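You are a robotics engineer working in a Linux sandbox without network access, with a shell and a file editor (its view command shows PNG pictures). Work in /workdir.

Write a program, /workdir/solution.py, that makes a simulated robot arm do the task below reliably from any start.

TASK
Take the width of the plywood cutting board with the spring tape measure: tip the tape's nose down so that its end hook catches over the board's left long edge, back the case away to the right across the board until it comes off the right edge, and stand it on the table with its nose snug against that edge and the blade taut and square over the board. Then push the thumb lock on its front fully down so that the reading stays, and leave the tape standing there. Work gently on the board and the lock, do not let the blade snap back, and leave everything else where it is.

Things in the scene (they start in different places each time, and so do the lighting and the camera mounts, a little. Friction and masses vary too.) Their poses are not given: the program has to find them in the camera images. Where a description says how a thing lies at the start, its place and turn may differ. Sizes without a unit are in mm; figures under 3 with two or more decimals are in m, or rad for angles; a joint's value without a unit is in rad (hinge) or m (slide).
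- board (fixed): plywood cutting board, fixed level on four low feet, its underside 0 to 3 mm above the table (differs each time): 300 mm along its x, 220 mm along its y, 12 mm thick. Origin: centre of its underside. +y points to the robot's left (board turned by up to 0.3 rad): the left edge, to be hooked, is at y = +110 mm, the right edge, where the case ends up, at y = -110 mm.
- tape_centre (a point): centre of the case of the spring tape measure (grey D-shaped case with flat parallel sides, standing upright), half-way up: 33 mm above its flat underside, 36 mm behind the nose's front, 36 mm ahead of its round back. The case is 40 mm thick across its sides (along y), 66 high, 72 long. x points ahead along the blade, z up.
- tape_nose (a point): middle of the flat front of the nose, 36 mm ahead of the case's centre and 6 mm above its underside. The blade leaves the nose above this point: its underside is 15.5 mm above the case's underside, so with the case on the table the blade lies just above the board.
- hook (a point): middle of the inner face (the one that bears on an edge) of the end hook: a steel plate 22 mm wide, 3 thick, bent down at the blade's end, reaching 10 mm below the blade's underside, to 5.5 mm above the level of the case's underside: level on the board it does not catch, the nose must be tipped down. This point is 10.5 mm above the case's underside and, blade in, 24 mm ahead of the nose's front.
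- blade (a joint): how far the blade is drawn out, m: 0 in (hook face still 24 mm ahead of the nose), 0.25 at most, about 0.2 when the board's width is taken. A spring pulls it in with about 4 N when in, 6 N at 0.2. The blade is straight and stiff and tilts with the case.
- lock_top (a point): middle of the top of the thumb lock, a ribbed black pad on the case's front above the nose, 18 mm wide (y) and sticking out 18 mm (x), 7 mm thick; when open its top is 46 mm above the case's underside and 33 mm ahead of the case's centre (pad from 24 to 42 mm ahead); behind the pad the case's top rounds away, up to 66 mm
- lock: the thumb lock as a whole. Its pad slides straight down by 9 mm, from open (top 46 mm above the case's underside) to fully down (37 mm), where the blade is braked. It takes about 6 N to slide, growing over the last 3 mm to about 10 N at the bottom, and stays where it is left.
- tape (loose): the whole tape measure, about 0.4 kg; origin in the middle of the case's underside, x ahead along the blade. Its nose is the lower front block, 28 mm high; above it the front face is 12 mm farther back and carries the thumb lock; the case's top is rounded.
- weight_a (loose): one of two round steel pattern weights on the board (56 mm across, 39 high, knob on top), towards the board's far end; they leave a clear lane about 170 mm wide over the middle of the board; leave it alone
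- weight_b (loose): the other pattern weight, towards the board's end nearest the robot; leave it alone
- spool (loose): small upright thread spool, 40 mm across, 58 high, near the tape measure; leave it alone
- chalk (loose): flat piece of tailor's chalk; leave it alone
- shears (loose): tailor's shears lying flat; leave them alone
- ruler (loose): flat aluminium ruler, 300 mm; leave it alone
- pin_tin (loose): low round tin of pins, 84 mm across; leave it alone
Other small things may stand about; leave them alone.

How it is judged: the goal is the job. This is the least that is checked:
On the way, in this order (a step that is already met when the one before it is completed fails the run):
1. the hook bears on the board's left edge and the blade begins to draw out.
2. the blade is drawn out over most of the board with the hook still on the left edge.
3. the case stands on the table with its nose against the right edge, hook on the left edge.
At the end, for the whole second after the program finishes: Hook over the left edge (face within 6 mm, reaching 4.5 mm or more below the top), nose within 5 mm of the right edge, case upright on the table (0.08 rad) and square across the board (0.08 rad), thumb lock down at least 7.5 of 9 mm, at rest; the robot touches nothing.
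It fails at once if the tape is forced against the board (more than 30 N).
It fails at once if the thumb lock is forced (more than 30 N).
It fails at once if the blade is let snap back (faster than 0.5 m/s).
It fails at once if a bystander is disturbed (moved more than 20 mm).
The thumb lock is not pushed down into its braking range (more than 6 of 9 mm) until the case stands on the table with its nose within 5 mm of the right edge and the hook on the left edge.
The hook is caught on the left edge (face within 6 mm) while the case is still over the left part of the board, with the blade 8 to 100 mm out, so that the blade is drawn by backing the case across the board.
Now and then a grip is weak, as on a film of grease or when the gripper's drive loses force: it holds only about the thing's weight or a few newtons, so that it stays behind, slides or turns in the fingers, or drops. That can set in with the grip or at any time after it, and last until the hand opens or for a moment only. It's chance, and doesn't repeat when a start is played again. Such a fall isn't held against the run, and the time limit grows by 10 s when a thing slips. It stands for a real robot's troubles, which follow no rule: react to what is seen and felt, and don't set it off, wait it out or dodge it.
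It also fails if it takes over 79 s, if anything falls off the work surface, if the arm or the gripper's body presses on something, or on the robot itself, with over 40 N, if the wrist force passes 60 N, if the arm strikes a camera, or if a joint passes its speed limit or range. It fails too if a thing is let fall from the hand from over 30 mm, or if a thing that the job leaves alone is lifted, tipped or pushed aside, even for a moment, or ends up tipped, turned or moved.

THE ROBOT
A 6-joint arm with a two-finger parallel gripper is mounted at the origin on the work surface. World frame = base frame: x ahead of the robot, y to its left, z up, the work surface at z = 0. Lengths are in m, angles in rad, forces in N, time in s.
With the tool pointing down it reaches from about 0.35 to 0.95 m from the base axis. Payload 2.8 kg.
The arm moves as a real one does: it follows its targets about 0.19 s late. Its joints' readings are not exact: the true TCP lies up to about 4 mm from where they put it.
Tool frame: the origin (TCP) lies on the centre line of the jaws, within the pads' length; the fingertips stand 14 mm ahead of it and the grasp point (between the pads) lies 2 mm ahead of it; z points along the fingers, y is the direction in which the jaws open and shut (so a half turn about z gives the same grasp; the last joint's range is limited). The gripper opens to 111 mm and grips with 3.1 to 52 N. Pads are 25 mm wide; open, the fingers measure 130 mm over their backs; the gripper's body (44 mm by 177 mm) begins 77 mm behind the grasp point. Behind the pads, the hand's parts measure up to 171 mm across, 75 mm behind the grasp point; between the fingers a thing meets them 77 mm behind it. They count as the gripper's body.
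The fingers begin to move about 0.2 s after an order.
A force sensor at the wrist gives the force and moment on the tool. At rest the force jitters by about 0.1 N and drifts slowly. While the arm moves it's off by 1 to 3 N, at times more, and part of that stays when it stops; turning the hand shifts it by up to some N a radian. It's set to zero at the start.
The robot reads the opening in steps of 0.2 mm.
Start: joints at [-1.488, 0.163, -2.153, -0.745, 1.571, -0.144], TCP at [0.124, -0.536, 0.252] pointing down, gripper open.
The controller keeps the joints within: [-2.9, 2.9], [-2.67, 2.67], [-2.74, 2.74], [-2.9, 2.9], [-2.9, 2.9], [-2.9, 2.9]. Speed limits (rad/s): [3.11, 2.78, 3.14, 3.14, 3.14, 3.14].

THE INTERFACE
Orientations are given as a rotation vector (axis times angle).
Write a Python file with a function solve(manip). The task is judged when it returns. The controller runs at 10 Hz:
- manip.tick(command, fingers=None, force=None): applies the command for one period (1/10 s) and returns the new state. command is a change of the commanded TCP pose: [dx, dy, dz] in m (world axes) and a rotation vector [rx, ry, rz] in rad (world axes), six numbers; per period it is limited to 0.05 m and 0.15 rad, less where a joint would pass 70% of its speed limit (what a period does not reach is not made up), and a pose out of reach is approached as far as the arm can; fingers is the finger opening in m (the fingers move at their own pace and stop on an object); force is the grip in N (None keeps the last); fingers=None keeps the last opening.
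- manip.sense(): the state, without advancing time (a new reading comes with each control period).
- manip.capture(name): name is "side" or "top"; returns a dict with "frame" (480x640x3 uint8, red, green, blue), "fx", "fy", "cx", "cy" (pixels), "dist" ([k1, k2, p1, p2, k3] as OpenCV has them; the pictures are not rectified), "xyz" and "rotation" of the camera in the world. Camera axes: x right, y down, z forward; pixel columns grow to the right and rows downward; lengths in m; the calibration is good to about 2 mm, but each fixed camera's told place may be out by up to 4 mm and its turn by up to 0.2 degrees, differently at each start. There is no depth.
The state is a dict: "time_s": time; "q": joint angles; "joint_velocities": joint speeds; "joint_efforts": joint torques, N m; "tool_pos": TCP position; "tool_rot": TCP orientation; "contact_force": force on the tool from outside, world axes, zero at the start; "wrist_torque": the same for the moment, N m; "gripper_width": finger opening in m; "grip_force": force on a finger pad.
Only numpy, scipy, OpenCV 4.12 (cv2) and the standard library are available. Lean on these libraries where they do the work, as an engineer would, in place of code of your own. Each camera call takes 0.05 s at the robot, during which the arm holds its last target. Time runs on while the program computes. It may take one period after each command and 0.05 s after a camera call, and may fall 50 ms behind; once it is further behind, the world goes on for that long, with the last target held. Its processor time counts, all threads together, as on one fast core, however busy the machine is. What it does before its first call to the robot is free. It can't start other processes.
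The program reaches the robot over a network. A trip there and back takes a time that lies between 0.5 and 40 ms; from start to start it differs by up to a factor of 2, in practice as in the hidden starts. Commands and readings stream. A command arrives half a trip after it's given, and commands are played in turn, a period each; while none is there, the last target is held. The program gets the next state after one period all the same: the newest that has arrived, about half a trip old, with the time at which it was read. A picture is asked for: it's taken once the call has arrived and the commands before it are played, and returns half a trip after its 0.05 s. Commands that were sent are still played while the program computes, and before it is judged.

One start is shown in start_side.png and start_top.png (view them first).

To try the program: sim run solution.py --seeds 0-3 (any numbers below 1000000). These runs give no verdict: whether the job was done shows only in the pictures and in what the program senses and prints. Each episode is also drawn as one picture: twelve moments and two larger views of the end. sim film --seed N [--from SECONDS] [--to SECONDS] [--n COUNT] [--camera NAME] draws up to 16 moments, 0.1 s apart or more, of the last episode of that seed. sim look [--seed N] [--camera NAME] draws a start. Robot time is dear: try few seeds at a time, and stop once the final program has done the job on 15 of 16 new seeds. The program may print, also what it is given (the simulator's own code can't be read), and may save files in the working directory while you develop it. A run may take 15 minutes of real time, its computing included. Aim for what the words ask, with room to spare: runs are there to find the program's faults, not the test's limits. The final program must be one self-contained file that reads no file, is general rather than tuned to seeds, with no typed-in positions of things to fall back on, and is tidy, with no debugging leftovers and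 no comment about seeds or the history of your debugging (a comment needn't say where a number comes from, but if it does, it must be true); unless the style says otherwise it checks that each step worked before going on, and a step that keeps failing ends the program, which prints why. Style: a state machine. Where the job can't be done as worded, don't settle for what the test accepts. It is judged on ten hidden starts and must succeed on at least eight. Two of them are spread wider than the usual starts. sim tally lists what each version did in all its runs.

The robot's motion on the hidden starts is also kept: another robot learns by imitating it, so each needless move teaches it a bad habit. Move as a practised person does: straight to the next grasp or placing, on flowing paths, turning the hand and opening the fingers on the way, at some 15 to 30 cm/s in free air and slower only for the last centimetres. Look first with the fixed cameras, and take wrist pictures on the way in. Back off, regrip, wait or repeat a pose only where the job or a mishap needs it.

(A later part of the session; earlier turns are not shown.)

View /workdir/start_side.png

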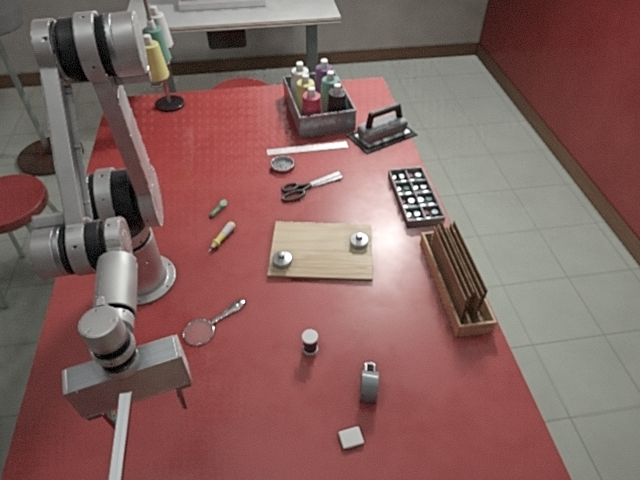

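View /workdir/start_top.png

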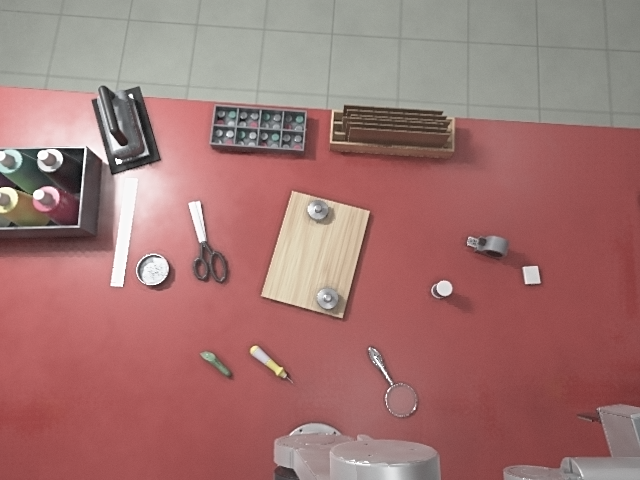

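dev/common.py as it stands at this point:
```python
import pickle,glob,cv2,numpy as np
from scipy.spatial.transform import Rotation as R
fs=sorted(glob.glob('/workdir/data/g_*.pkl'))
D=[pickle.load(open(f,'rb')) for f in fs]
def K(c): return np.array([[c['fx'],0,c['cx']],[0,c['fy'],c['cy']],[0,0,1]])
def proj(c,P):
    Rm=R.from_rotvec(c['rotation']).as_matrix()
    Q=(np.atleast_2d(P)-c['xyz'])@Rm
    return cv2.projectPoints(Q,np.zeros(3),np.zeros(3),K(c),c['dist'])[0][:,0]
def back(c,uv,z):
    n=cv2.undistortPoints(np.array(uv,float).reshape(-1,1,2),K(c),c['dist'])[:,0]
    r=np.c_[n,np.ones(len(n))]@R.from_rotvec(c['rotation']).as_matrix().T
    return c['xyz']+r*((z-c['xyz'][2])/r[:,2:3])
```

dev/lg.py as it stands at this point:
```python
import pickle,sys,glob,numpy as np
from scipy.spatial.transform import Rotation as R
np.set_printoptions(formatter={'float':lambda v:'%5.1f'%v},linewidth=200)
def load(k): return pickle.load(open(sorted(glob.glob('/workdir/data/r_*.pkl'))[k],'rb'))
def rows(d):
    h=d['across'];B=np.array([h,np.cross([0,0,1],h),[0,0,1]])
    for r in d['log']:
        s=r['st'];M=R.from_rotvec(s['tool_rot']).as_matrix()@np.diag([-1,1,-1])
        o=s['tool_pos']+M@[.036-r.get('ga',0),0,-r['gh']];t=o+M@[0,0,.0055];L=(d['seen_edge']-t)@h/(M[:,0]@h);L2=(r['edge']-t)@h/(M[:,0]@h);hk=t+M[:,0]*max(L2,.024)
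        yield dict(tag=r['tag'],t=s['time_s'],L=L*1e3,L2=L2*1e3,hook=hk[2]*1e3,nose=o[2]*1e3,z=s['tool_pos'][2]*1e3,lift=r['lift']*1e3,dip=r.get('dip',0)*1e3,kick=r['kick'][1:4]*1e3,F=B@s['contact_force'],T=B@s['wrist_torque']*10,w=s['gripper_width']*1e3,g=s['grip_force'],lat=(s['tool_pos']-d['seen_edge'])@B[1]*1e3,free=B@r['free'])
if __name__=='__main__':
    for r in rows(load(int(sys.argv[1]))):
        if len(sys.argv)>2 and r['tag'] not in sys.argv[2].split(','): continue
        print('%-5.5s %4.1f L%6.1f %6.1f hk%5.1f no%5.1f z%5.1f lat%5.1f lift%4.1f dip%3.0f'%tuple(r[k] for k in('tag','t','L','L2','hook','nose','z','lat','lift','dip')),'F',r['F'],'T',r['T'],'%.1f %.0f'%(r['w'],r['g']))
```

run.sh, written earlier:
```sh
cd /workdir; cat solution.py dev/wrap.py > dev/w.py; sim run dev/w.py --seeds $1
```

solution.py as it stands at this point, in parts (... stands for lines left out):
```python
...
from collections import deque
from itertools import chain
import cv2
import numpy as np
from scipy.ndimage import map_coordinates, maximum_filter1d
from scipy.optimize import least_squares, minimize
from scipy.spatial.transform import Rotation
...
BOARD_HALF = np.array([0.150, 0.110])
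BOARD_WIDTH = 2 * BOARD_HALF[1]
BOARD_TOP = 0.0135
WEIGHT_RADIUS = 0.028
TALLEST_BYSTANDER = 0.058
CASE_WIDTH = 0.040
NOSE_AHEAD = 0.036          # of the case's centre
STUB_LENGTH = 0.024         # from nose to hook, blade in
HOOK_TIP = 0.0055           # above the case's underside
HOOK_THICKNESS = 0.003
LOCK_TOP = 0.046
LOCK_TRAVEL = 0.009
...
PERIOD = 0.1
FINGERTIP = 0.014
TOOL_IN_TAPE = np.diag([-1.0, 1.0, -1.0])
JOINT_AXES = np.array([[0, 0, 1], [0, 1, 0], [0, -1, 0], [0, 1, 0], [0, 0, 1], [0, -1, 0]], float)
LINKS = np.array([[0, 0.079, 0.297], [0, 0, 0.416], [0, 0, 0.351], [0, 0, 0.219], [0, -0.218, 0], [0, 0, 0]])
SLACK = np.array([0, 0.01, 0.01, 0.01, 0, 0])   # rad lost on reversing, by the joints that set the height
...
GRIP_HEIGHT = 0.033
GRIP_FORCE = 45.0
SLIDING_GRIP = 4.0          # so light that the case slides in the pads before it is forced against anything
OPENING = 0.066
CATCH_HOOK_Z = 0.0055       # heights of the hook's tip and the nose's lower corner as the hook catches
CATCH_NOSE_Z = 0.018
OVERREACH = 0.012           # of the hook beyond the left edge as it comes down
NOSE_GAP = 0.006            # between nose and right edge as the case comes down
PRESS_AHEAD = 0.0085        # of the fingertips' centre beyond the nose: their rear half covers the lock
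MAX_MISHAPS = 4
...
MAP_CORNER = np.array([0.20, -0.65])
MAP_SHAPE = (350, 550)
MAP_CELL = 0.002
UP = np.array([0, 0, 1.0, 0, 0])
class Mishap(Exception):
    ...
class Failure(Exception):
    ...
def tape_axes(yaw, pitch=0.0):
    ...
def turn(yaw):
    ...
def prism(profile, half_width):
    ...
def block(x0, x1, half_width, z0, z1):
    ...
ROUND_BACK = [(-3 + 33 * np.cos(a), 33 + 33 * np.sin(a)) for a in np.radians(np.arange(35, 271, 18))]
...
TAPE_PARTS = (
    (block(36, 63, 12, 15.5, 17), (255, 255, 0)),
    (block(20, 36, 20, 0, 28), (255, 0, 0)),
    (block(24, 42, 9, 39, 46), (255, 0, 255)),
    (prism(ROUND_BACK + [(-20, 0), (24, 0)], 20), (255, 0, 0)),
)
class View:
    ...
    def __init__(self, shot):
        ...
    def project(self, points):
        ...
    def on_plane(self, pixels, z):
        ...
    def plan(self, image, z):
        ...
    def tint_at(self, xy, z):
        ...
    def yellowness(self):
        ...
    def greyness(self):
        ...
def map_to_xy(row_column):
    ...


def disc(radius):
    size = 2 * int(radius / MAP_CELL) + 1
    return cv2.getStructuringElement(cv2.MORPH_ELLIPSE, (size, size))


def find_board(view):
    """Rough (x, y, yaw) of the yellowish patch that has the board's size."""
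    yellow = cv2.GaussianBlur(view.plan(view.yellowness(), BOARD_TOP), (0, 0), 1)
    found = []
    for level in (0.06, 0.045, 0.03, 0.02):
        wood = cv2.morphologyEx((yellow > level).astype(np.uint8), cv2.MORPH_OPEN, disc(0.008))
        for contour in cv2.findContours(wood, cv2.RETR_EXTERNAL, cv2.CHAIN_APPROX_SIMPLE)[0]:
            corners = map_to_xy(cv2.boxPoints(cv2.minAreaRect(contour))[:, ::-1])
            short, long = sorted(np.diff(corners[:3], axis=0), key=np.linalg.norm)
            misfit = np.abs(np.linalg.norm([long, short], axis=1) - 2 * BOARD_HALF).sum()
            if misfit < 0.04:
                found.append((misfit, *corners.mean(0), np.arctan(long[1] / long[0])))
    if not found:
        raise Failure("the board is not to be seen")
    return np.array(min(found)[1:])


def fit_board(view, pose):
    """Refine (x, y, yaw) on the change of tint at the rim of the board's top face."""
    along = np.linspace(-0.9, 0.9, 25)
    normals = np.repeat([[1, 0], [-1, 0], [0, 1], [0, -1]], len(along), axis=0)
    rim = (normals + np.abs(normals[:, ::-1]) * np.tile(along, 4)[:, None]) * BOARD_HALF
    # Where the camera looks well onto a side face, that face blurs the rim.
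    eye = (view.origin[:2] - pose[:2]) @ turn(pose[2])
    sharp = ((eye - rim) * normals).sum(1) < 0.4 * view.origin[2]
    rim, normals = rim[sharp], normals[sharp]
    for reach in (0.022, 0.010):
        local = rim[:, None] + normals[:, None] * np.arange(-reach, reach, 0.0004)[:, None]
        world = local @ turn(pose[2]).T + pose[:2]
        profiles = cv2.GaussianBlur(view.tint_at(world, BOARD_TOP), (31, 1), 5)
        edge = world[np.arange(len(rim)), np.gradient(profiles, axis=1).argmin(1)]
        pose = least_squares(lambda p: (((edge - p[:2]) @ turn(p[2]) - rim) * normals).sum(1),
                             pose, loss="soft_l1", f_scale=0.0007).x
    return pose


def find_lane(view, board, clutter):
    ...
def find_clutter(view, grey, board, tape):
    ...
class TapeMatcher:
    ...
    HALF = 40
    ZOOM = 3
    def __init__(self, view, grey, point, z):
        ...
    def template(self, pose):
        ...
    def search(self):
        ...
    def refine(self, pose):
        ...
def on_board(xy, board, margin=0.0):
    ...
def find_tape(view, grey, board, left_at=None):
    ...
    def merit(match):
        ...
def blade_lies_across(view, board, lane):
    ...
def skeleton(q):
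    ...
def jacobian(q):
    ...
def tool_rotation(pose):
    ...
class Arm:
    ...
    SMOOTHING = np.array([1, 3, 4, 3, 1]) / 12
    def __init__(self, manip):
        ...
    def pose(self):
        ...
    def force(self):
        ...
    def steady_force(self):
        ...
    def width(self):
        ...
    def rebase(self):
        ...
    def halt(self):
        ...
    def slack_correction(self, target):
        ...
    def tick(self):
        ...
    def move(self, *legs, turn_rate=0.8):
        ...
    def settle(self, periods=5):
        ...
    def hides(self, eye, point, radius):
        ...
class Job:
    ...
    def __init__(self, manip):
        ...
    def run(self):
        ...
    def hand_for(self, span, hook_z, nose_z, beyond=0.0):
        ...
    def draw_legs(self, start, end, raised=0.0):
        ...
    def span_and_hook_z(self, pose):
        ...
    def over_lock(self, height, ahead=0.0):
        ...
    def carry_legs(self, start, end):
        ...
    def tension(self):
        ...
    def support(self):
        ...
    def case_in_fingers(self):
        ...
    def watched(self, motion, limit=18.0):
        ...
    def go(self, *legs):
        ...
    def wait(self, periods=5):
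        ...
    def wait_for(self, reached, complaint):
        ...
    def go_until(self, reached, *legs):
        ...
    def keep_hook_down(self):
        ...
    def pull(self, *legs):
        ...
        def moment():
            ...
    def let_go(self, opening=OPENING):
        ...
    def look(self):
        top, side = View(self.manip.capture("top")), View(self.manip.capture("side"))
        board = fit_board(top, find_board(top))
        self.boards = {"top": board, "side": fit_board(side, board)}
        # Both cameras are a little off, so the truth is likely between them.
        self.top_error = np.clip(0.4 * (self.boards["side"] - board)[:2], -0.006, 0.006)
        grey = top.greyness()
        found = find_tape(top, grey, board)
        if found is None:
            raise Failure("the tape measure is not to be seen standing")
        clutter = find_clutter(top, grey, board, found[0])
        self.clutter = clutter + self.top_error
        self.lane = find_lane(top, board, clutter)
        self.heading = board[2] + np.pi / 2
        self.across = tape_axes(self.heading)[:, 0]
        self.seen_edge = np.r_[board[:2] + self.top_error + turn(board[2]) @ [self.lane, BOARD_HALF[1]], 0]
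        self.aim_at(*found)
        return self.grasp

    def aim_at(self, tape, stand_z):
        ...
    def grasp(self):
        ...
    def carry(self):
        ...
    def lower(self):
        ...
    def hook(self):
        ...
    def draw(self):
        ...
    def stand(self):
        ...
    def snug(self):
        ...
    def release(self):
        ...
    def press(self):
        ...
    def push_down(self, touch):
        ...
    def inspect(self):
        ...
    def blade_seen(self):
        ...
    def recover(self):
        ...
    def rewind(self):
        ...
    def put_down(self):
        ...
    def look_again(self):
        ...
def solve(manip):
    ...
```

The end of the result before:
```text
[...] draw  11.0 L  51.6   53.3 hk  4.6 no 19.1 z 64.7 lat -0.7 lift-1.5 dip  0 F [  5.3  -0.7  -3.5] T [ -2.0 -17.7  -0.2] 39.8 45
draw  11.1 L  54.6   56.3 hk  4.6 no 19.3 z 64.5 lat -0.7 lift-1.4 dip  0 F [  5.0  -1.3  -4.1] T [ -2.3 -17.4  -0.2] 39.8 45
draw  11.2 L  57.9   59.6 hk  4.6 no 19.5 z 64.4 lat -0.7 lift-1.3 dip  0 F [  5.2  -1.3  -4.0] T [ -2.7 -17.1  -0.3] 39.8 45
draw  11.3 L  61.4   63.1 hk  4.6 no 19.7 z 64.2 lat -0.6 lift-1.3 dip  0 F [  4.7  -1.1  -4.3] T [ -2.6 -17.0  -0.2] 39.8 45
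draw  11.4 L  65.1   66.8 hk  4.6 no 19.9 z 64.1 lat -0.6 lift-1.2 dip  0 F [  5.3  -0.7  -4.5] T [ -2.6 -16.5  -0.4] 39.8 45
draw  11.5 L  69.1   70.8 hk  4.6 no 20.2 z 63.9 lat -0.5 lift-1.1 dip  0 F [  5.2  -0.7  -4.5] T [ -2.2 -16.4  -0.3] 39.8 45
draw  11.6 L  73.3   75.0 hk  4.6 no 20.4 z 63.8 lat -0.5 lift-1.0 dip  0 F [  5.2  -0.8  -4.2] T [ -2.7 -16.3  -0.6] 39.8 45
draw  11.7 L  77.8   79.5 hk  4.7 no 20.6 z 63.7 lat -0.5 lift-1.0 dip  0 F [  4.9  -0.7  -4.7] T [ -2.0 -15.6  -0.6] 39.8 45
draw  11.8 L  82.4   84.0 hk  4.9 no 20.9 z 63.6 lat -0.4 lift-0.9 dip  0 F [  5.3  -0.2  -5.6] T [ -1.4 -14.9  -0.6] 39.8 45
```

```bash
cd /workdir && sim run solution.py --seeds 200-203 | grep -v drawn
```

```text
seed 200: ran (29.32 s, 0.7 s of it while the program computed)
  peaks (forces smoothed over 0.04 s; joint_speed as a share of its limit): {'wrist_N': 16.99, 'joint_speed': 0.32}
  printed:
    carry: the grip has gone weak
    The tape stands locked at the right edge, its blade across the board.
seed 201: ran (22.72 s, 0.23 s of it while the program computed)
  peaks (forces smoothed over 0.04 s; joint_speed as a share of its limit): {'wrist_N': 18.01, 'joint_speed': 0.25}
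  printed:
    The tape stands locked at the right edge, its blade across the board.
seed 202: ran (22.23 s, 0.24 s of it while the program computed)
  peaks (forces smoothed over 0.04 s; joint_speed as a share of its limit): {'wrist_N': 16.32, 'joint_speed': 0.26}
  printed:
    The tape stands locked at the right edge, its blade across the board.
seed 203: ran (24.34 s, 0.25 s of it while the program computed)
  peaks (forces smoothed over 0.04 s; joint_speed as a share of its limit): {'wrist_N': 14.21, 'joint_speed': 0.47}
  printed:
    The tape stands locked at the right edge, its blade across the board.
4 run
```

```bash
cd /workdir && cp $(ls -t pics/film_*_200.png | head -1) pics/m.png; sim run solution.py --seeds 204-207 | grep -v drawn
```

View /workdir/pics/m.png

```text
seed 204: ran (22.47 s, 0.27 s of it while the program computed)
  peaks (forces smoothed over 0.04 s; joint_speed as a share of its limit): {'wrist_N': 16.41, 'joint_speed': 0.32}
  printed:
    The tape stands locked at the right edge, its blade across the board.
seed 205: ran (24.22 s, 0.32 s of it while the program computed)
  peaks (forces smoothed over 0.04 s; joint_speed as a share of its limit): {'wrist_N': 14.26, 'joint_speed': 0.39}
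  printed:
    The tape stands locked at the right edge, its blade across the board.
seed 206: ran (23.26 s, 0.26 s of it while the program computed)
  peaks (forces smoothed over 0.04 s; joint_speed as a share of its limit): {'wrist_N': 16.91, 'joint_speed': 0.41}
  printed:
    The tape stands locked at the right edge, its blade across the board.
seed 207: ran (22.92 s, 0.33 s of it while the program computed)
  peaks (forces smoothed over 0.04 s; joint_speed as a share of its limit): {'wrist_N': 15.64, 'joint_speed': 0.33}
  printed:
    The tape stands locked at the right edge, its blade across the board.
4 run
```

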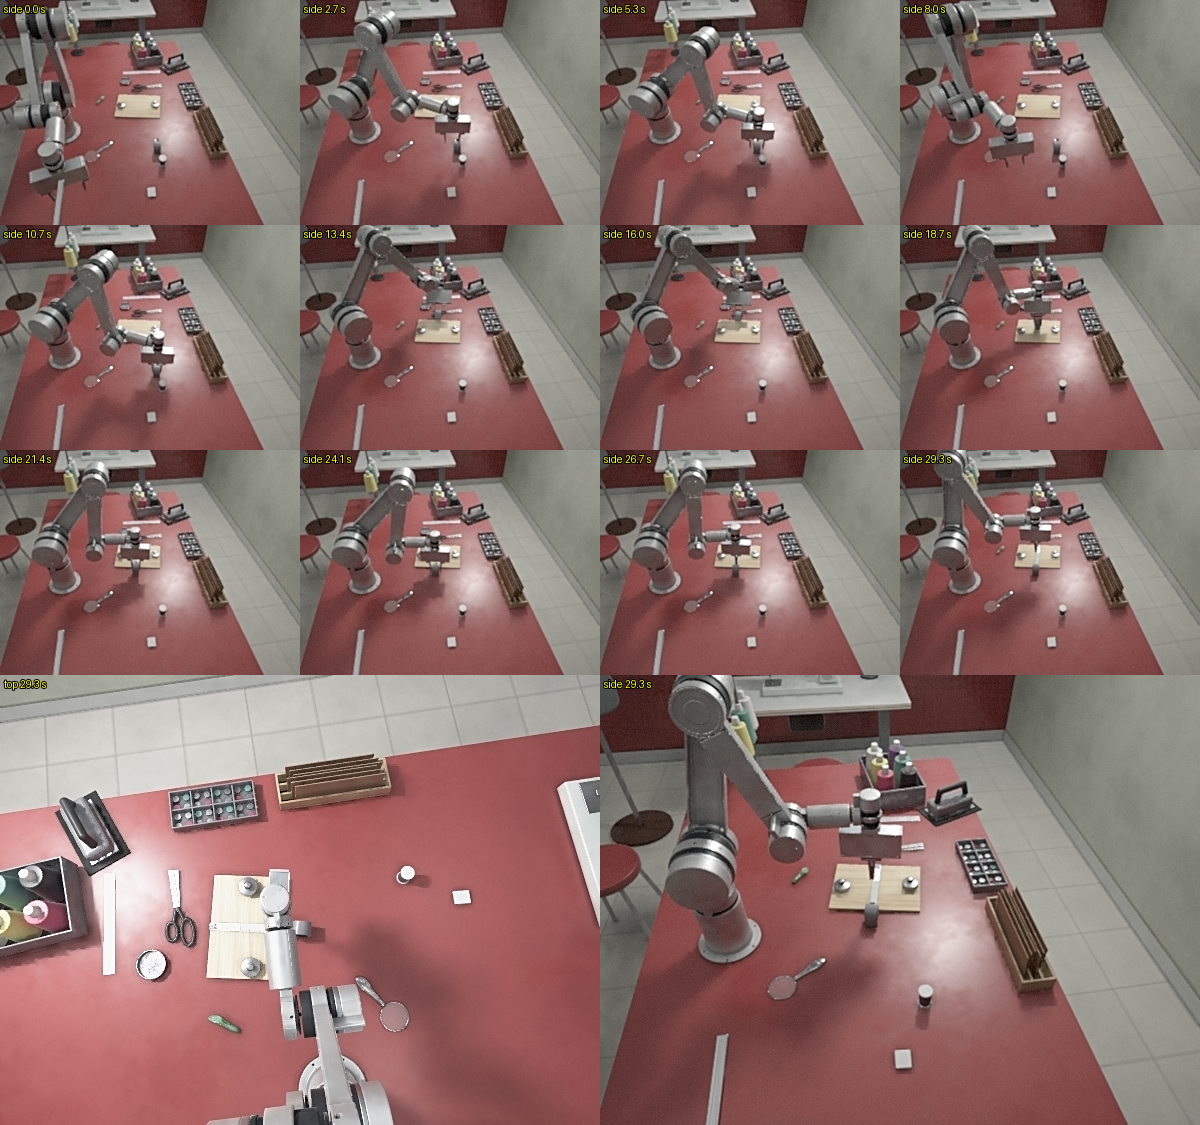

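```bash
cd /workdir && sim run solution.py --seeds 208-211 | grep -v drawn
```

```text
seed 208: ran (23.16 s, 0.28 s of it while the program computed)
  peaks (forces smoothed over 0.04 s; joint_speed as a share of its limit): {'wrist_N': 15.96, 'joint_speed': 0.36}
  printed:
    The tape stands locked at the right edge, its blade across the board.
seed 209: ran (23.35 s, 0.24 s of it while the program computed)
  peaks (forces smoothed over 0.04 s; joint_speed as a share of its limit): {'wrist_N': 15.67, 'joint_speed': 0.34}
  printed:
    The tape stands locked at the right edge, its blade across the board.
seed 210: ran (21.97 s, 0.28 s of it while the program computed)
  peaks (forces smoothed over 0.04 s; joint_speed as a share of its limit): {'wrist_N': 15.93, 'joint_speed': 0.29}
  printed:
    The tape stands locked at the right edge, its blade across the board.
seed 211: ran (22.73 s, 0.24 s of it while the program computed)
  peaks (forces smoothed over 0.04 s; joint_speed as a share of its limit): {'wrist_N': 15.3, 'joint_speed': 0.31}
  printed:
    The tape stands locked at the right edge, its blade across the board.
4 run
```

```bash
cd /workdir && sim run solution.py --seeds 212-215 | grep -v drawn; sim tally | tail -5; python3 - <<'E'
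import cv2,glob,numpy as np
T=[]
for s in range(200,216):
    im=cv2.imread(sorted(glob.glob(f'pics/film_*_{s}.png'))[-1])
    t=cv2.resize(im[820:1020,770:1030],None,fx=1.4,fy=1.4,interpolation=cv2.INTER_CUBIC);cv2.putText(t,str(s),(4,18),0,.6,(0,255,255),2);T.append(t)
cv2.imwrite('pics/m.png',np.vstack([np.hstack(T[i:i+4]) for i in range(0,16,4)]))
E
```

View /workdir/pics/m.png

```text
seed 212: ran (1.43 s)
  peaks (forces smoothed over 0.04 s; joint_speed as a share of its limit): {'wrist_N': 0.02, 'joint_speed': 0.0}
  printed:
    Giving up: the board is not to be seen.
seed 213: ran (22.54 s, 0.25 s of it while the program computed)
  peaks (forces smoothed over 0.04 s; joint_speed as a share of its limit): {'wrist_N': 15.39, 'joint_speed': 0.49}
  printed:
    The tape stands locked at the right edge, its blade across the board.
seed 214: ran (23.41 s, 0.3 s of it while the program computed)
  peaks (forces smoothed over 0.04 s; joint_speed as a share of its limit): {'wrist_N': 17.44, 'joint_speed': 0.23}
  printed:
    The tape stands locked at the right edge, its blade across the board.
seed 215: ran (23.92 s, 0.23 s of it while the program computed)
  peaks (forces smoothed over 0.04 s; joint_speed as a share of its limit): {'wrist_N': 20.4, 'joint_speed': 0.25}
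  printed:
    The tape stands locked at the right edge, its blade across the board.
4 run
version 9, dev/w.py: 1 runs, on seeds 18; peak wrist force 16 N, highest fall 1 mm, largest shift of a thing to be left alone 0 mm
version 10, solution.py: 4 runs, on seeds 100-103; peak wrist force 16 N, highest fall 0 mm, largest shift of a thing to be left alone 0 mm
version 11, dev/w.py: 1 runs, on seeds 103; peak wrist force 17 N, highest fall 0 mm, largest shift of a thing to be left alone 0 mm
version 12, dev/w.py: 2 runs, on seeds 103-104; peak wrist force 17 N, highest fall 0 mm, largest shift of a thing to be left alone 0 mm
version 13, solution.py as it stands: 16 runs, on seeds 200-215; peak wrist force 20 N, highest fall 0 mm, largest shift of a thing to be left alone 0 mm
Traceback (most recent call last):
  File "<stdin>", line 4, in <module>
IndexError: list index out of range
```

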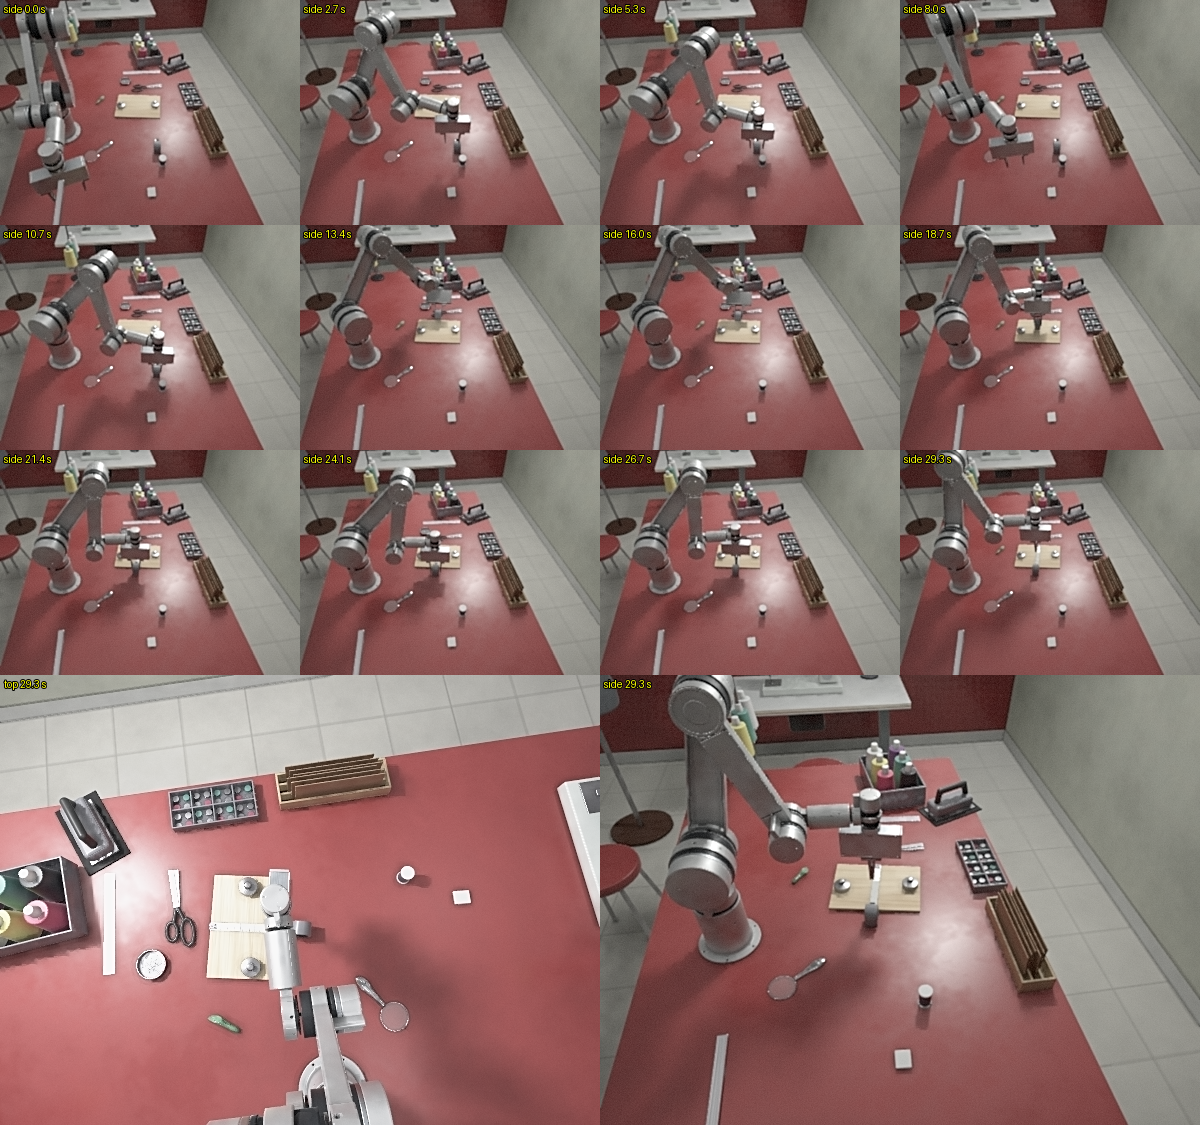

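```bash
cd /workdir && ls pics | grep _21; cat dev/grab.py; sim run dev/grab.py --seeds 212; sim look --seed 212 --camera top
```

```text
film_21_0.png
film_62_210.png
film_62_211.png
film_66_213.png
film_66_214.png
film_66_215.png
import pickle, os, time, glob
def solve(manip):
    s=manip.sense()
    d={n:manip.capture(n) for n in ("top","side")}
    d['s']=s
    k=len(glob.glob('/workdir/data/g_*.pkl'))
    pickle.dump(d,open('/workdir/data/g_%d.pkl'%time.time_ns(),'wb'))
    print(s)
    for n in ("top","side"): print({a:b for a,b in d[n].items() if a!='frame'})
seed 212: ran (1.43 s)
  peaks (forces smoothed over 0.04 s; joint_speed as a share of its limit): {'wrist_N': 0.02, 'joint_speed': 0.0}
  printed:
    {'time_s': 0.0, 'q': array([-1.48839836,  0.16308208, -2.15382486, -0.74449213,  1.57079672,
           -0.14440101]), 'joint_velocities': array([-3.42371984e-04,  7.39722482e-04, -4.63606055e-05,  1.85100921e-03,
            1.25071495e-03,  2.20186889e-04]), 'joint_efforts': array([ 9.90482973e-03, -3.03885033e+01,  2.22129894e+01, -4.35270758e+00,
            1.48567197e-02,  1.66597157e-04]), 'tool_pos': array([ 0.1236325 , -0.53548483,  0.25183768]), 'tool_rot': array([-2.45762076e+00,  1.95506806e+00,  1.73998588e-03]), 'contact_force': array([0., 0., 0.]), 'wrist_torque': array([ 0.01094768, -0.00517861, -0.00038088]), 'grip_force': 0.0, 'gripper_width': 0.11087999999999999}
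    {'fx': 454.70156022175826, 'fy': 454.70156022175826, 'cx': 317.3247557695532, 'cy': 247.33953249966189, 'dist': array([0.02309446, 0.        , 0.        , 0.        , 0.        ]), 'xyz': array([0.28987128, 0.01416336, 1.17910703]), 'rotation': array([-2.18607066,  2.02974717, -0.20973775])}
    {'fx': 505.07512982851006, 'fy': 505.07512982851006, 'cx': 325.3886294287888, 'cy': 239.82354039378458, 'dist': array([-0.01597253,  0.        ,  0.        ,  0.        ,  0.        ]), 'xyz': array([ 0.37065731, -1.00043332,  1.10524801]), 'rotation': array([-2.36648066,  0.22247598, -0.06736906])}
1 run
picture: /workdir/pics/look_4.png
```

```bash
cd /workdir && python3 - <<'E'
import sys;sys.path[:0]=['/workdir','/workdir/dev']
from solution import *
from common import D
d=D[-1];R=[]
for n in('top','side'):
    v=View(d[n]);y=v.plan(v.yellowness(),BOARD_TOP)
    y=cv2.resize(np.clip(y*1200+100,0,255).astype(np.uint8),(640,480))
    R.append(np.hstack([d[n]['frame'][...,::-1],cv2.cvtColor(y,cv2.COLOR_GRAY2BGR)]))
cv2.imwrite('pics/m.png',np.vstack(R))
for i,d in enumerate(D):
    o=[]
    for n in('top','side'):
        try:o.append(find_board(View(d[n])).round(3))
        except Failure:o.append(None)
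    print(i,*o)
E
```

View /workdir/pics/m.png

```text
0 [0.56  0.083 0.27 ] [0.564 0.069 0.269]
1 [ 0.478  0.083 -0.294] [ 0.476  0.075 -0.291]
2 [ 0.595 -0.014 -0.219] [ 0.602 -0.009 -0.233]
3 [0.599 0.088 0.055] [0.604 0.081 0.058]
4 [ 0.526  0.136 -0.254] [ 0.523  0.127 -0.197]
5 [ 0.585  0.058 -0.132] [ 0.58   0.059 -0.142]
6 [ 0.508  0.094 -0.074] [ 0.514  0.084 -0.06 ]
7 [ 0.573  0.151 -0.153] [ 0.575  0.151 -0.148]
8 [0.516 0.073 0.163] [0.5   0.072 0.172]
9 [0.554 0.132 0.175] [0.559 0.121 0.171]
10 [ 0.582  0.016 -0.211] None
11 [ 0.555 -0.017 -0.284] [ 0.558 -0.029 -0.287]
12 [ 0.6    0.095 -0.19 ] [ 0.59   0.097 -0.202]
13 [ 0.536  0.069 -0.146] [ 0.525  0.066 -0.146]
14 [ 0.569 -0.091  0.219] [ 0.561 -0.1    0.236]
15 [ 0.553  0.146 -0.274] [ 0.549  0.139 -0.293]
16 [ 0.53  -0.026 -0.093] [ 0.528 -0.034 -0.089]
17 [ 0.547  0.022 -0.074] [ 0.553  0.009 -0.044]
18 [ 0.447  0.069 -0.261] [ 0.446  0.063 -0.228]
19 [ 0.488 -0.018 -0.252] [ 0.484 -0.017 -0.265]
20 None [0.52  0.017 0.171]
```

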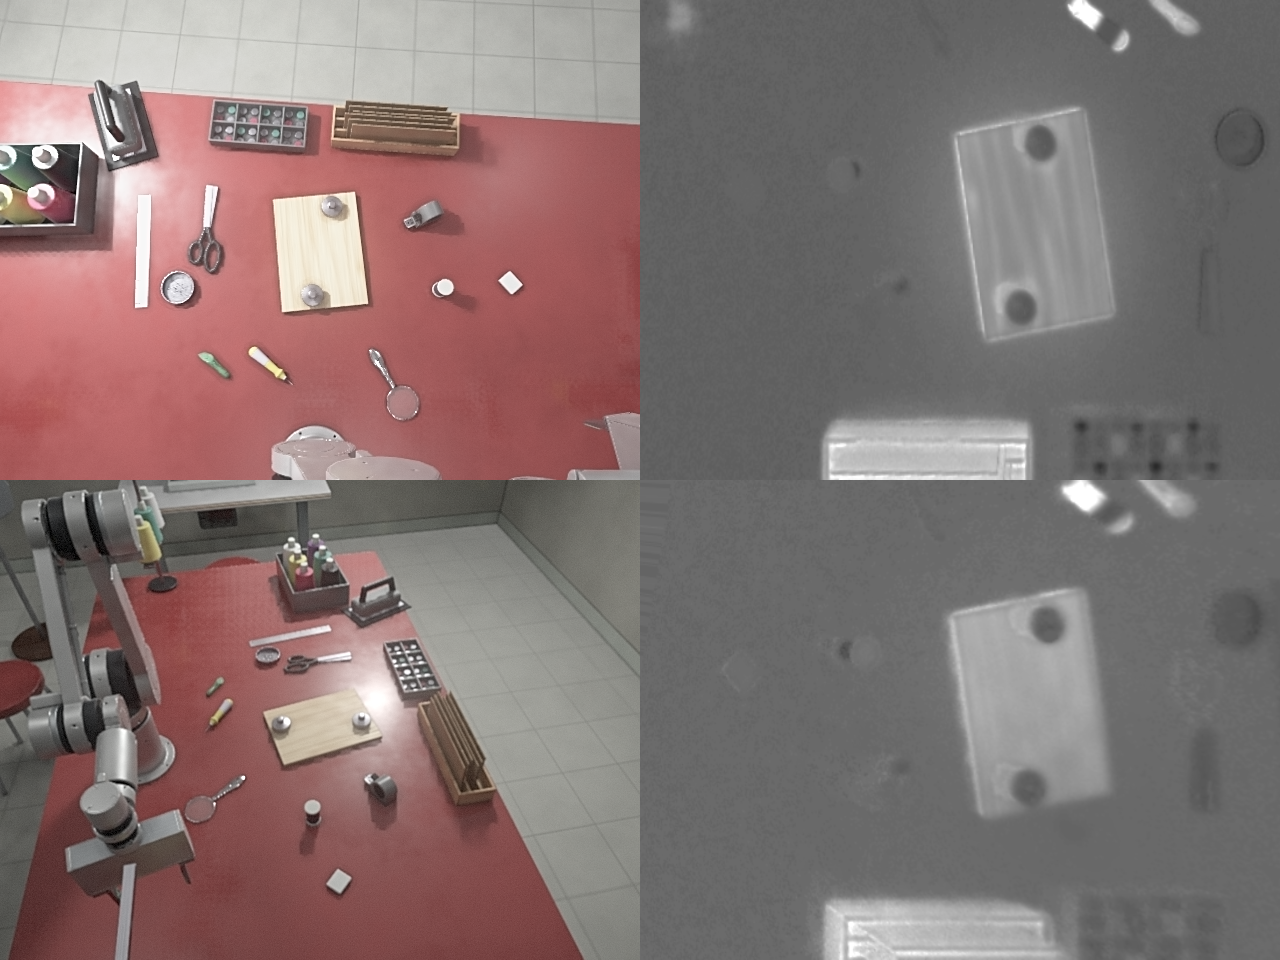

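```bash
cd /workdir && cp solution.py dev/v13.py && python3 - <<'E'
s=open('solution.py').read()
a=s.index("def find_board(view):");b=s.index("def fit_board(")
s=s[:a]+'''def find_board(*views):
    """Rough (x, y, yaw) of the yellowish patch that has the board's size, from the first view that shows one."""
    for view in views:
        yellow = cv2.GaussianBlur(view.plan(view.yellowness(), BOARD_TOP), (0, 0), 1)
        found = []
        for level in np.linspace(0.02, 0.07, 11):
            wood = cv2.morphologyEx((yellow > level).astype(np.uint8), cv2.MORPH_OPEN, disc(0.008))
            for contour in cv2.findContours(wood, cv2.RETR_EXTERNAL, cv2.CHAIN_APPROX_SIMPLE)[0]:
                corners = map_to_xy(cv2.boxPoints(cv2.minAreaRect(contour))[:, ::-1])
                short, long = sorted(np.diff(corners[:3], axis=0), key=np.linalg.norm)
                misfit = np.abs(np.linalg.norm([long, short], axis=1) - 2 * BOARD_HALF).sum()
                if misfit < 0.04:
                    found.append((misfit, *corners.mean(0), np.arctan(long[1] / long[0])))
        if found:
            return np.array(min(found)[1:])
    raise Failure("the board is not to be seen")


'''+s[b:]
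s=s.replace("fit_board(top, find_board(top))","fit_board(top, find_board(top, side))")
open('solution.py','w').write(s)
E
python3 - <<'E'
import sys;sys.path[:0]=['/workdir','/workdir/dev']
from solution import *
import v13
from common import D
for i,d in enumerate(D):
    t,s=View(d['top']),View(d['side']);b=fit_board(t,find_board(t,s))
    try:o=((b-v13.fit_board(t,v13.find_board(t)))*1e3).round(1)
    except Exception:o=None
    try:v=((fit_board(t,find_board(s))-b)*1e3).round(1)
    except Exception:v=None
    print(i,b.round(3),'vs old',o,'via side',v,'side fit',((fit_board(s,b)-b)*1e3).round(1))
E
sim run solution.py --seeds 212
```

```text
0 [0.565 0.085 0.27 ] vs old [0. 0. 0.] via side [-0.2 -0.  -0.3] side fit [ 2.4 -9.4 -0.7]
1 [ 0.479  0.088 -0.294] vs old [ 0. -0. -0.] via side [ 0.   0.  -0.1] side fit [-5.2 -1.1  6.8]
2 [ 0.603  0.    -0.244] vs old [-0.1  0.   1.4] via side [ 0.  -0.1 -0.2] side fit [-0.1  5.8 -0.7]
3 [0.6   0.093 0.05 ] vs old [ 0.  -0.  -0.3] via side [-0.   0.  -0.3] side fit [-0.5 -3.5  0.7]
4 [ 0.527  0.141 -0.258] vs old [0. 0. 0.] via side [-0.  -0.   0.4] side fit [-0.7  3.6  9.5]
5 [ 0.587  0.062 -0.131] vs old [-0.  -0.  -0.1] via side [ 0.  0. -0.] side fit [ 0.6  7.  -5.5]
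6 [ 0.506  0.096 -0.074] vs old [-0.   0.   0.4] via side [-0.  -0.1 -0. ] side fit [4.5 5.5 5.7]
7 [ 0.574  0.158 -0.168] vs old [0. 0. 0.] via side [ 0.   0.  -0.2] side fit [-1.   6.2  4.8]
8 [0.517 0.075 0.168] vs old [-0. -0.  0.] via side [-0.2 -0.2 -3.4] side fit [-12.8   3.9   6.4]
9 [0.554 0.137 0.171] vs old [0. 0. 0.] via side [ 0.  -0.  -0.8] side fit [-2.9 -5.4  2.6]
10 [ 0.582  0.018 -0.215] vs old [ 0.   0.  -0.3] via side [-0.  -0.  -0.3] side fit [-0.4 11.8 -5.8]
11 [ 0.556 -0.016 -0.281] vs old [0. 0. 0.] via side [-0.   0.1  0.7] side fit [ 4.4  4.7 17. ]
12 [ 0.603  0.1   -0.198] vs old [0. 0. 0.] via side [ 0.1  0.1 -0.4] side fit [-6.1  4.3  0.8]
13 [ 0.538  0.074 -0.141] vs old [0. 0. 0.] via side [ 0.  -0.  -0.8] side fit [-6.8  5.1 -3.2]
14 [ 0.57  -0.089  0.217] vs old [ 0.1 -0.1 -0.4] via side [-0.   0.1  0.3] side fit [-1.9 -4.3  7. ]
15 [ 0.557  0.153 -0.273] vs old [0. 0. 0.] via side [-0.  -0.1 -0.3] side fit [-1.4 -2.5 -8.1]
16 [ 0.532 -0.024 -0.093] vs old [ 0.  -0.   0.2] via side [ 0.1  0.  -0. ] side fit [ 1.7  1.8 14.4]
17 [ 0.547  0.029 -0.079] vs old [ 0.   0.  -0.1] via side [0.1 0.  0. ] side fit [ 3.9 -3.7 -0.4]
18 [ 0.451  0.08  -0.259] vs old [-0.  -0.   0.3] via side [ 0.   0.1 -0.8] side fit [ -0.7  -2.7 -10.2]
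19 [ 0.49  -0.012 -0.251] vs old [0. 0. 0.] via side [-0.   0.1  0. ] side fit [ 0.1  6.9 -2.6]
20 [0.527 0.028 0.176] vs old None via side [ 0.2 -0.2 -9.7] side fit [ -1.6  -3.2 -13. ]
seed 212: ran (22.9 s, 0.31 s of it while the program computed)
  peaks (forces smoothed over 0.04 s; joint_speed as a share of its limit): {'wrist_N': 17.52, 'joint_speed': 0.32}
  printed:
    The tape stands locked at the right edge, its blade across the board.
seed 212 drawn, picture: /workdir/pics/film_68_212.png
1 run
```

```bash
cd /workdir && sim run solution.py --seeds 300-303 | grep -v drawn
```

```bash
cd /workdir && sim run solution.py --seeds 304-307 | grep -v drawn
```

```text
seed 300: ran (21.4 s, 0.22 s of it while the program computed)
  peaks (forces smoothed over 0.04 s; joint_speed as a share of its limit): {'wrist_N': 16.15, 'joint_speed': 0.35}
  printed:
    The tape stands locked at the right edge, its blade across the board.
seed 301: ran (22.07 s, 0.29 s of it while the program computed)
  peaks (forces smoothed over 0.04 s; joint_speed as a share of its limit): {'wrist_N': 16.95, 'joint_speed': 0.3}
  printed:
    The tape stands locked at the right edge, its blade across the board.
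seed 302: ran (22.9 s, 0.21 s of it while the program computed)
  peaks (forces smoothed over 0.04 s; joint_speed as a share of its limit): {'wrist_N': 17.3, 'joint_speed': 0.26}
  printed:
    The tape stands locked at the right edge, its blade across the board.
seed 303: ran (46.08 s, 0.79 s of it while the program computed)
  peaks (forces smoothed over 0.04 s; joint_speed as a share of its limit): {'wrist_N': 22.18, 'joint_speed': 0.33}
  printed:
    hook: ran into something
    hook: ran into something
    The tape stands locked at the right edge, its blade across the board.
4 run
```

```text
seed 304: ran (22.97 s, 0.28 s of it while the program computed)
  peaks (forces smoothed over 0.04 s; joint_speed as a share of its limit): {'wrist_N': 17.01, 'joint_speed': 0.27}
  printed:
    The tape stands locked at the right edge, its blade across the board.
seed 305: ran (29.88 s, 0.47 s of it while the program computed)
  peaks (forces smoothed over 0.04 s; joint_speed as a share of its limit): {'wrist_N': 24.34, 'joint_speed': 0.31}
  printed:
    carry: the tape has jerked in the fingers
    The tape stands locked at the right edge, its blade across the board.
seed 306: ran (22.87 s, 0.27 s of it while the program computed)
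  peaks (forces smoothed over 0.04 s; joint_speed as a share of its limit): {'wrist_N': 17.97, 'joint_speed': 0.28}
  printed:
    The tape stands locked at the right edge, its blade across the board.
seed 307: ran (23.35 s, 0.26 s of it while the program computed)
  peaks (forces smoothed over 0.04 s; joint_speed as a share of its limit): {'wrist_N': 17.3, 'joint_speed': 0.39}
  printed:
    The tape stands locked at the right edge, its blade across the board.
4 run
```

```bash
cd /workdir && cp $(ls -t pics/film_*_305.png | head -1) pics/m.png; sim tally | tail -1; bash dev/run.sh 303; python3 dev/lg.py -1 lower,hook,recover | awk '$2<9.5 || ($2>17 && $2<22)' | head -90
```

```bash
cd /workdir && sim film --seed 305 --from 3.0 --to 7.5 --n 16 --camera side
```

```text
version 14, solution.py as it stands: 9 runs, on seeds 212,300-307; peak wrist force 24 N, highest fall 0 mm, largest shift of a thing to be left alone 0 mm
seed 303: ran (39.83 s, 0.54 s of it while the program computed)
  peaks (forces smoothed over 0.04 s; joint_speed as a share of its limit): {'wrist_N': 18.06, 'joint_speed': 0.33}
  printed:
    draw: the blade's pull has given way
    The tape stands locked at the right edge, its blade across the board.
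    id 0.458 board [ 0.458 -0.083 -0.138] pick [ 0.427 -0.048  0.046  1.452  0.   ] lane -0.032 ahead 1.2
seed 303 drawn, picture: /workdir/pics/film_77_303.png
1 run
lower  6.0 L  63.7   63.7 hk 11.1 no 46.1 z 95.5 lat-21.2 lift 0.0 dip  0 F [  0.0   0.2  -4.3] T [ -0.4  -9.8   0.2] 39.8 45
lower  6.1 L  41.7   41.7 hk 22.7 no 45.4 z 95.0 lat-10.9 lift 0.0 dip  0 F [  0.7   0.2  -3.9] T [  0.5 -10.2  -0.6] 39.8 45
lower  6.2 L  23.3   23.3 hk 33.4 no 45.3 z 95.0 lat -5.4 lift 0.0 dip  0 F [  0.9   0.3  -4.0] T [  0.1 -10.5  -0.1] 39.8 45
lower  6.3 L  12.0   12.0 hk 31.2 no 43.3 z 93.1 lat -1.8 lift 0.0 dip  0 F [  0.8   1.4  -4.4] T [  0.8 -11.1  -0.6] 39.8 45
lower  6.4 L   7.3    7.3 hk 29.4 no 41.8 z 91.6 lat -1.6 lift 0.0 dip  0 F [  0.5  -0.6  -3.2] T [ -0.3 -10.1   0.3] 39.8 45
lower  6.5 L   7.8    7.8 hk 23.6 no 36.0 z 85.9 lat  0.1 lift 0.0 dip  0 F [ -0.0   0.4  -3.3] T [ -0.2 -10.5   0.2] 39.8 45
lower  6.6 L   9.2    9.2 hk 17.7 no 30.2 z 80.1 lat  2.0 lift 0.0 dip  0 F [ -0.1   0.6  -4.2] T [ -0.0 -10.7  -0.3] 39.8 45
lower  6.7 L   9.3    9.3 hk 15.1 no 27.7 z 77.5 lat  1.6 lift 0.0 dip  0 F [ -0.1  -0.1  -3.9] T [ -0.0 -10.6   0.1] 39.8 45
lower  6.8 L   9.1    9.1 hk 13.7 no 26.3 z 76.1 lat  1.1 lift 0.0 dip  0 F [ -0.1   0.2  -3.6] T [ -0.2 -10.4   0.0] 39.8 45
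lower  6.9 L   8.5    8.5 hk 12.8 no 25.3 z 75.2 lat  0.1 lift 0.0 dip  0 F [ -0.2   0.0  -3.6] T [ -0.3 -10.4   0.0] 39.8 45
lower  7.0 L   8.4    8.4 hk 11.4 no 24.0 z 73.8 lat -0.2 lift 0.0 dip  0 F [ -0.0   0.1  -3.8] T [ -0.1 -10.4   0.0] 39.8 45
lower  7.1 L   8.4    8.4 hk  9.9 no 22.4 z 72.2 lat -0.2 lift 0.0 dip  0 F [ -0.4  -0.1  -3.6] T [ -0.1 -10.3   0.0] 39.8 45
lower  7.2 L   8.5    8.5 hk  8.5 no 21.1 z 70.9 lat -0.2 lift 0.0 dip  0 F [ -0.2   0.1  -3.6] T [ -0.1 -10.5   0.1] 39.8 45
lower  7.3 L   8.5    8.5 hk  7.5 no 20.1 z 69.9 lat -0.2 lift 0.0 dip  0 F [ -0.2   0.1  -3.4] T [ -0.1 -10.5   0.0] 39.8 45
lower  7.4 L   8.5    8.5 hk  6.8 no 19.3 z 69.2 lat -0.2 lift 0.0 dip  0 F [ -0.2   0.1  -3.6] T [ -0.1 -10.5  -0.1] 39.8 45
lower  7.5 L   8.5    8.5 hk  6.1 no 18.6 z 68.5 lat -0.2 lift 0.0 dip  0 F [  0.0   0.1  -3.5] T [ -0.2 -10.4   0.1] 39.8 45
lower  7.6 L   8.4    8.4 hk  5.4 no 17.9 z 67.8 lat -0.2 lift 0.0 dip  0 F [ -0.5   0.2  -3.6] T [ -0.2  -9.9   0.2] 39.8 45
lower  7.7 L   7.9    7.9 hk  4.7 no 17.2 z 67.0 lat -0.1 lift 0.0 dip  0 F [ -0.1   0.3  -3.6] T [ -0.1 -10.4   0.1] 39.8 45
lower  7.8 L   7.8    7.8 hk  3.9 no 16.5 z 66.3 lat -0.0 lift 0.0 dip  0 F [ -0.1   0.1  -3.5] T [ -0.1 -10.4   0.1] 39.8 45
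lower  7.9 L   7.8    7.8 hk  3.2 no 15.8 z 65.6 lat -0.0 lift 0.0 dip  0 F [ -0.2   0.1  -3.8] T [ -0.1 -10.3  -0.0] 39.8 45
lower  8.0 L   7.8    7.8 hk  2.5 no 15.0 z 64.9 lat  0.0 lift 0.0 dip  0 F [ -0.2   0.1  -3.9] T [ -0.1 -10.4   0.0] 39.8 45
lower  8.1 L   7.8    7.8 hk  1.8 no 14.3 z 64.2 lat  0.1 lift 0.0 dip  0 F [ -0.3   0.1  -2.7] T [  0.0  -9.0  -0.0] 39.8 45
lower  8.2 L   8.1    8.1 hk  1.5 no 14.0 z 63.8 lat -0.2 lift 0.0 dip  0 F [ -0.8   2.8   4.2] T [  4.5  -0.1  -3.1] 39.8 45
hook   8.3 L   9.1    8.2 hk  1.6 no 14.1 z 63.4 lat -0.3 lift 0.0 dip  0 F [ -0.8   3.3   7.0] T [  5.5   3.9  -4.0] 39.8 45
hook   8.4 L   9.1    8.3 hk  1.5 no 14.0 z 63.3 lat -0.2 lift 0.0 dip  0 F [ -0.7   2.7   6.5] T [  4.4   3.2  -3.3] 39.8 45
hook   8.5 L   9.1    8.3 hk  1.5 no 14.0 z 63.3 lat -0.2 lift 0.0 dip  0 F [ -0.8   2.8   6.5] T [  4.4   3.2  -3.2] 39.8 45
hook   8.6 L   8.9    8.0 hk  1.9 no 14.4 z 63.7 lat -0.4 lift 0.0 dip  0 F [ -0.2   0.1  -3.7] T [ -0.2 -10.5   0.1] 39.8 45
hook   8.7 L   8.8    7.9 hk  3.3 no 15.8 z 65.0 lat -0.5 lift 0.0 dip  0 F [ -0.0   0.7  -3.9] T [  0.1 -10.4   0.0] 39.8 45
hook   8.8 L   8.1    7.2 hk  5.9 no 18.4 z 67.7 lat -1.8 lift 0.0 dip  0 F [ -0.2   0.2  -3.4] T [ -0.2 -10.3   0.3] 39.8 45
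hook   8.9 L   9.2    8.3 hk  6.8 no 19.3 z 68.5 lat -2.4 lift 0.0 dip  0 F [ -0.1   0.6  -4.0] T [  0.2 -10.5  -0.2] 39.8 45
hook   9.0 L  12.4   11.6 hk  6.9 no 19.4 z 68.7 lat -2.0 lift 0.0 dip  0 F [ -0.1   0.1  -3.5] T [ -0.1 -10.4   0.3] 39.8 45
hook   9.1 L  15.5   14.6 hk  7.4 no 19.9 z 69.1 lat -1.6 lift 0.0 dip  0 F [ -0.1   0.1  -3.8] T [  0.1 -10.4  -0.0] 39.8 45
hook   9.2 L  18.4   17.6 hk  7.8 no 20.3 z 69.5 lat -1.6 lift-0.2 dip  0 F [ -0.2  -0.0  -3.6] T [ -0.0 -10.2   0.0] 39.8 45
hook   9.3 L  21.0   20.1 hk  6.9 no 19.4 z 68.6 lat -1.0 lift-0.4 dip  0 F [ -0.4  -0.2  -3.4] T [ -0.1 -10.4   0.0] 39.8 45
hook   9.4 L  23.3   22.4 hk  5.8 no 18.4 z 67.6 lat -0.4 lift-0.6 dip  0 F [ -0.5  -0.1  -3.8] T [ -0.1 -10.3  -0.1] 39.8 45
```

```text
picture: /workdir/pics/part_2_305.png
```

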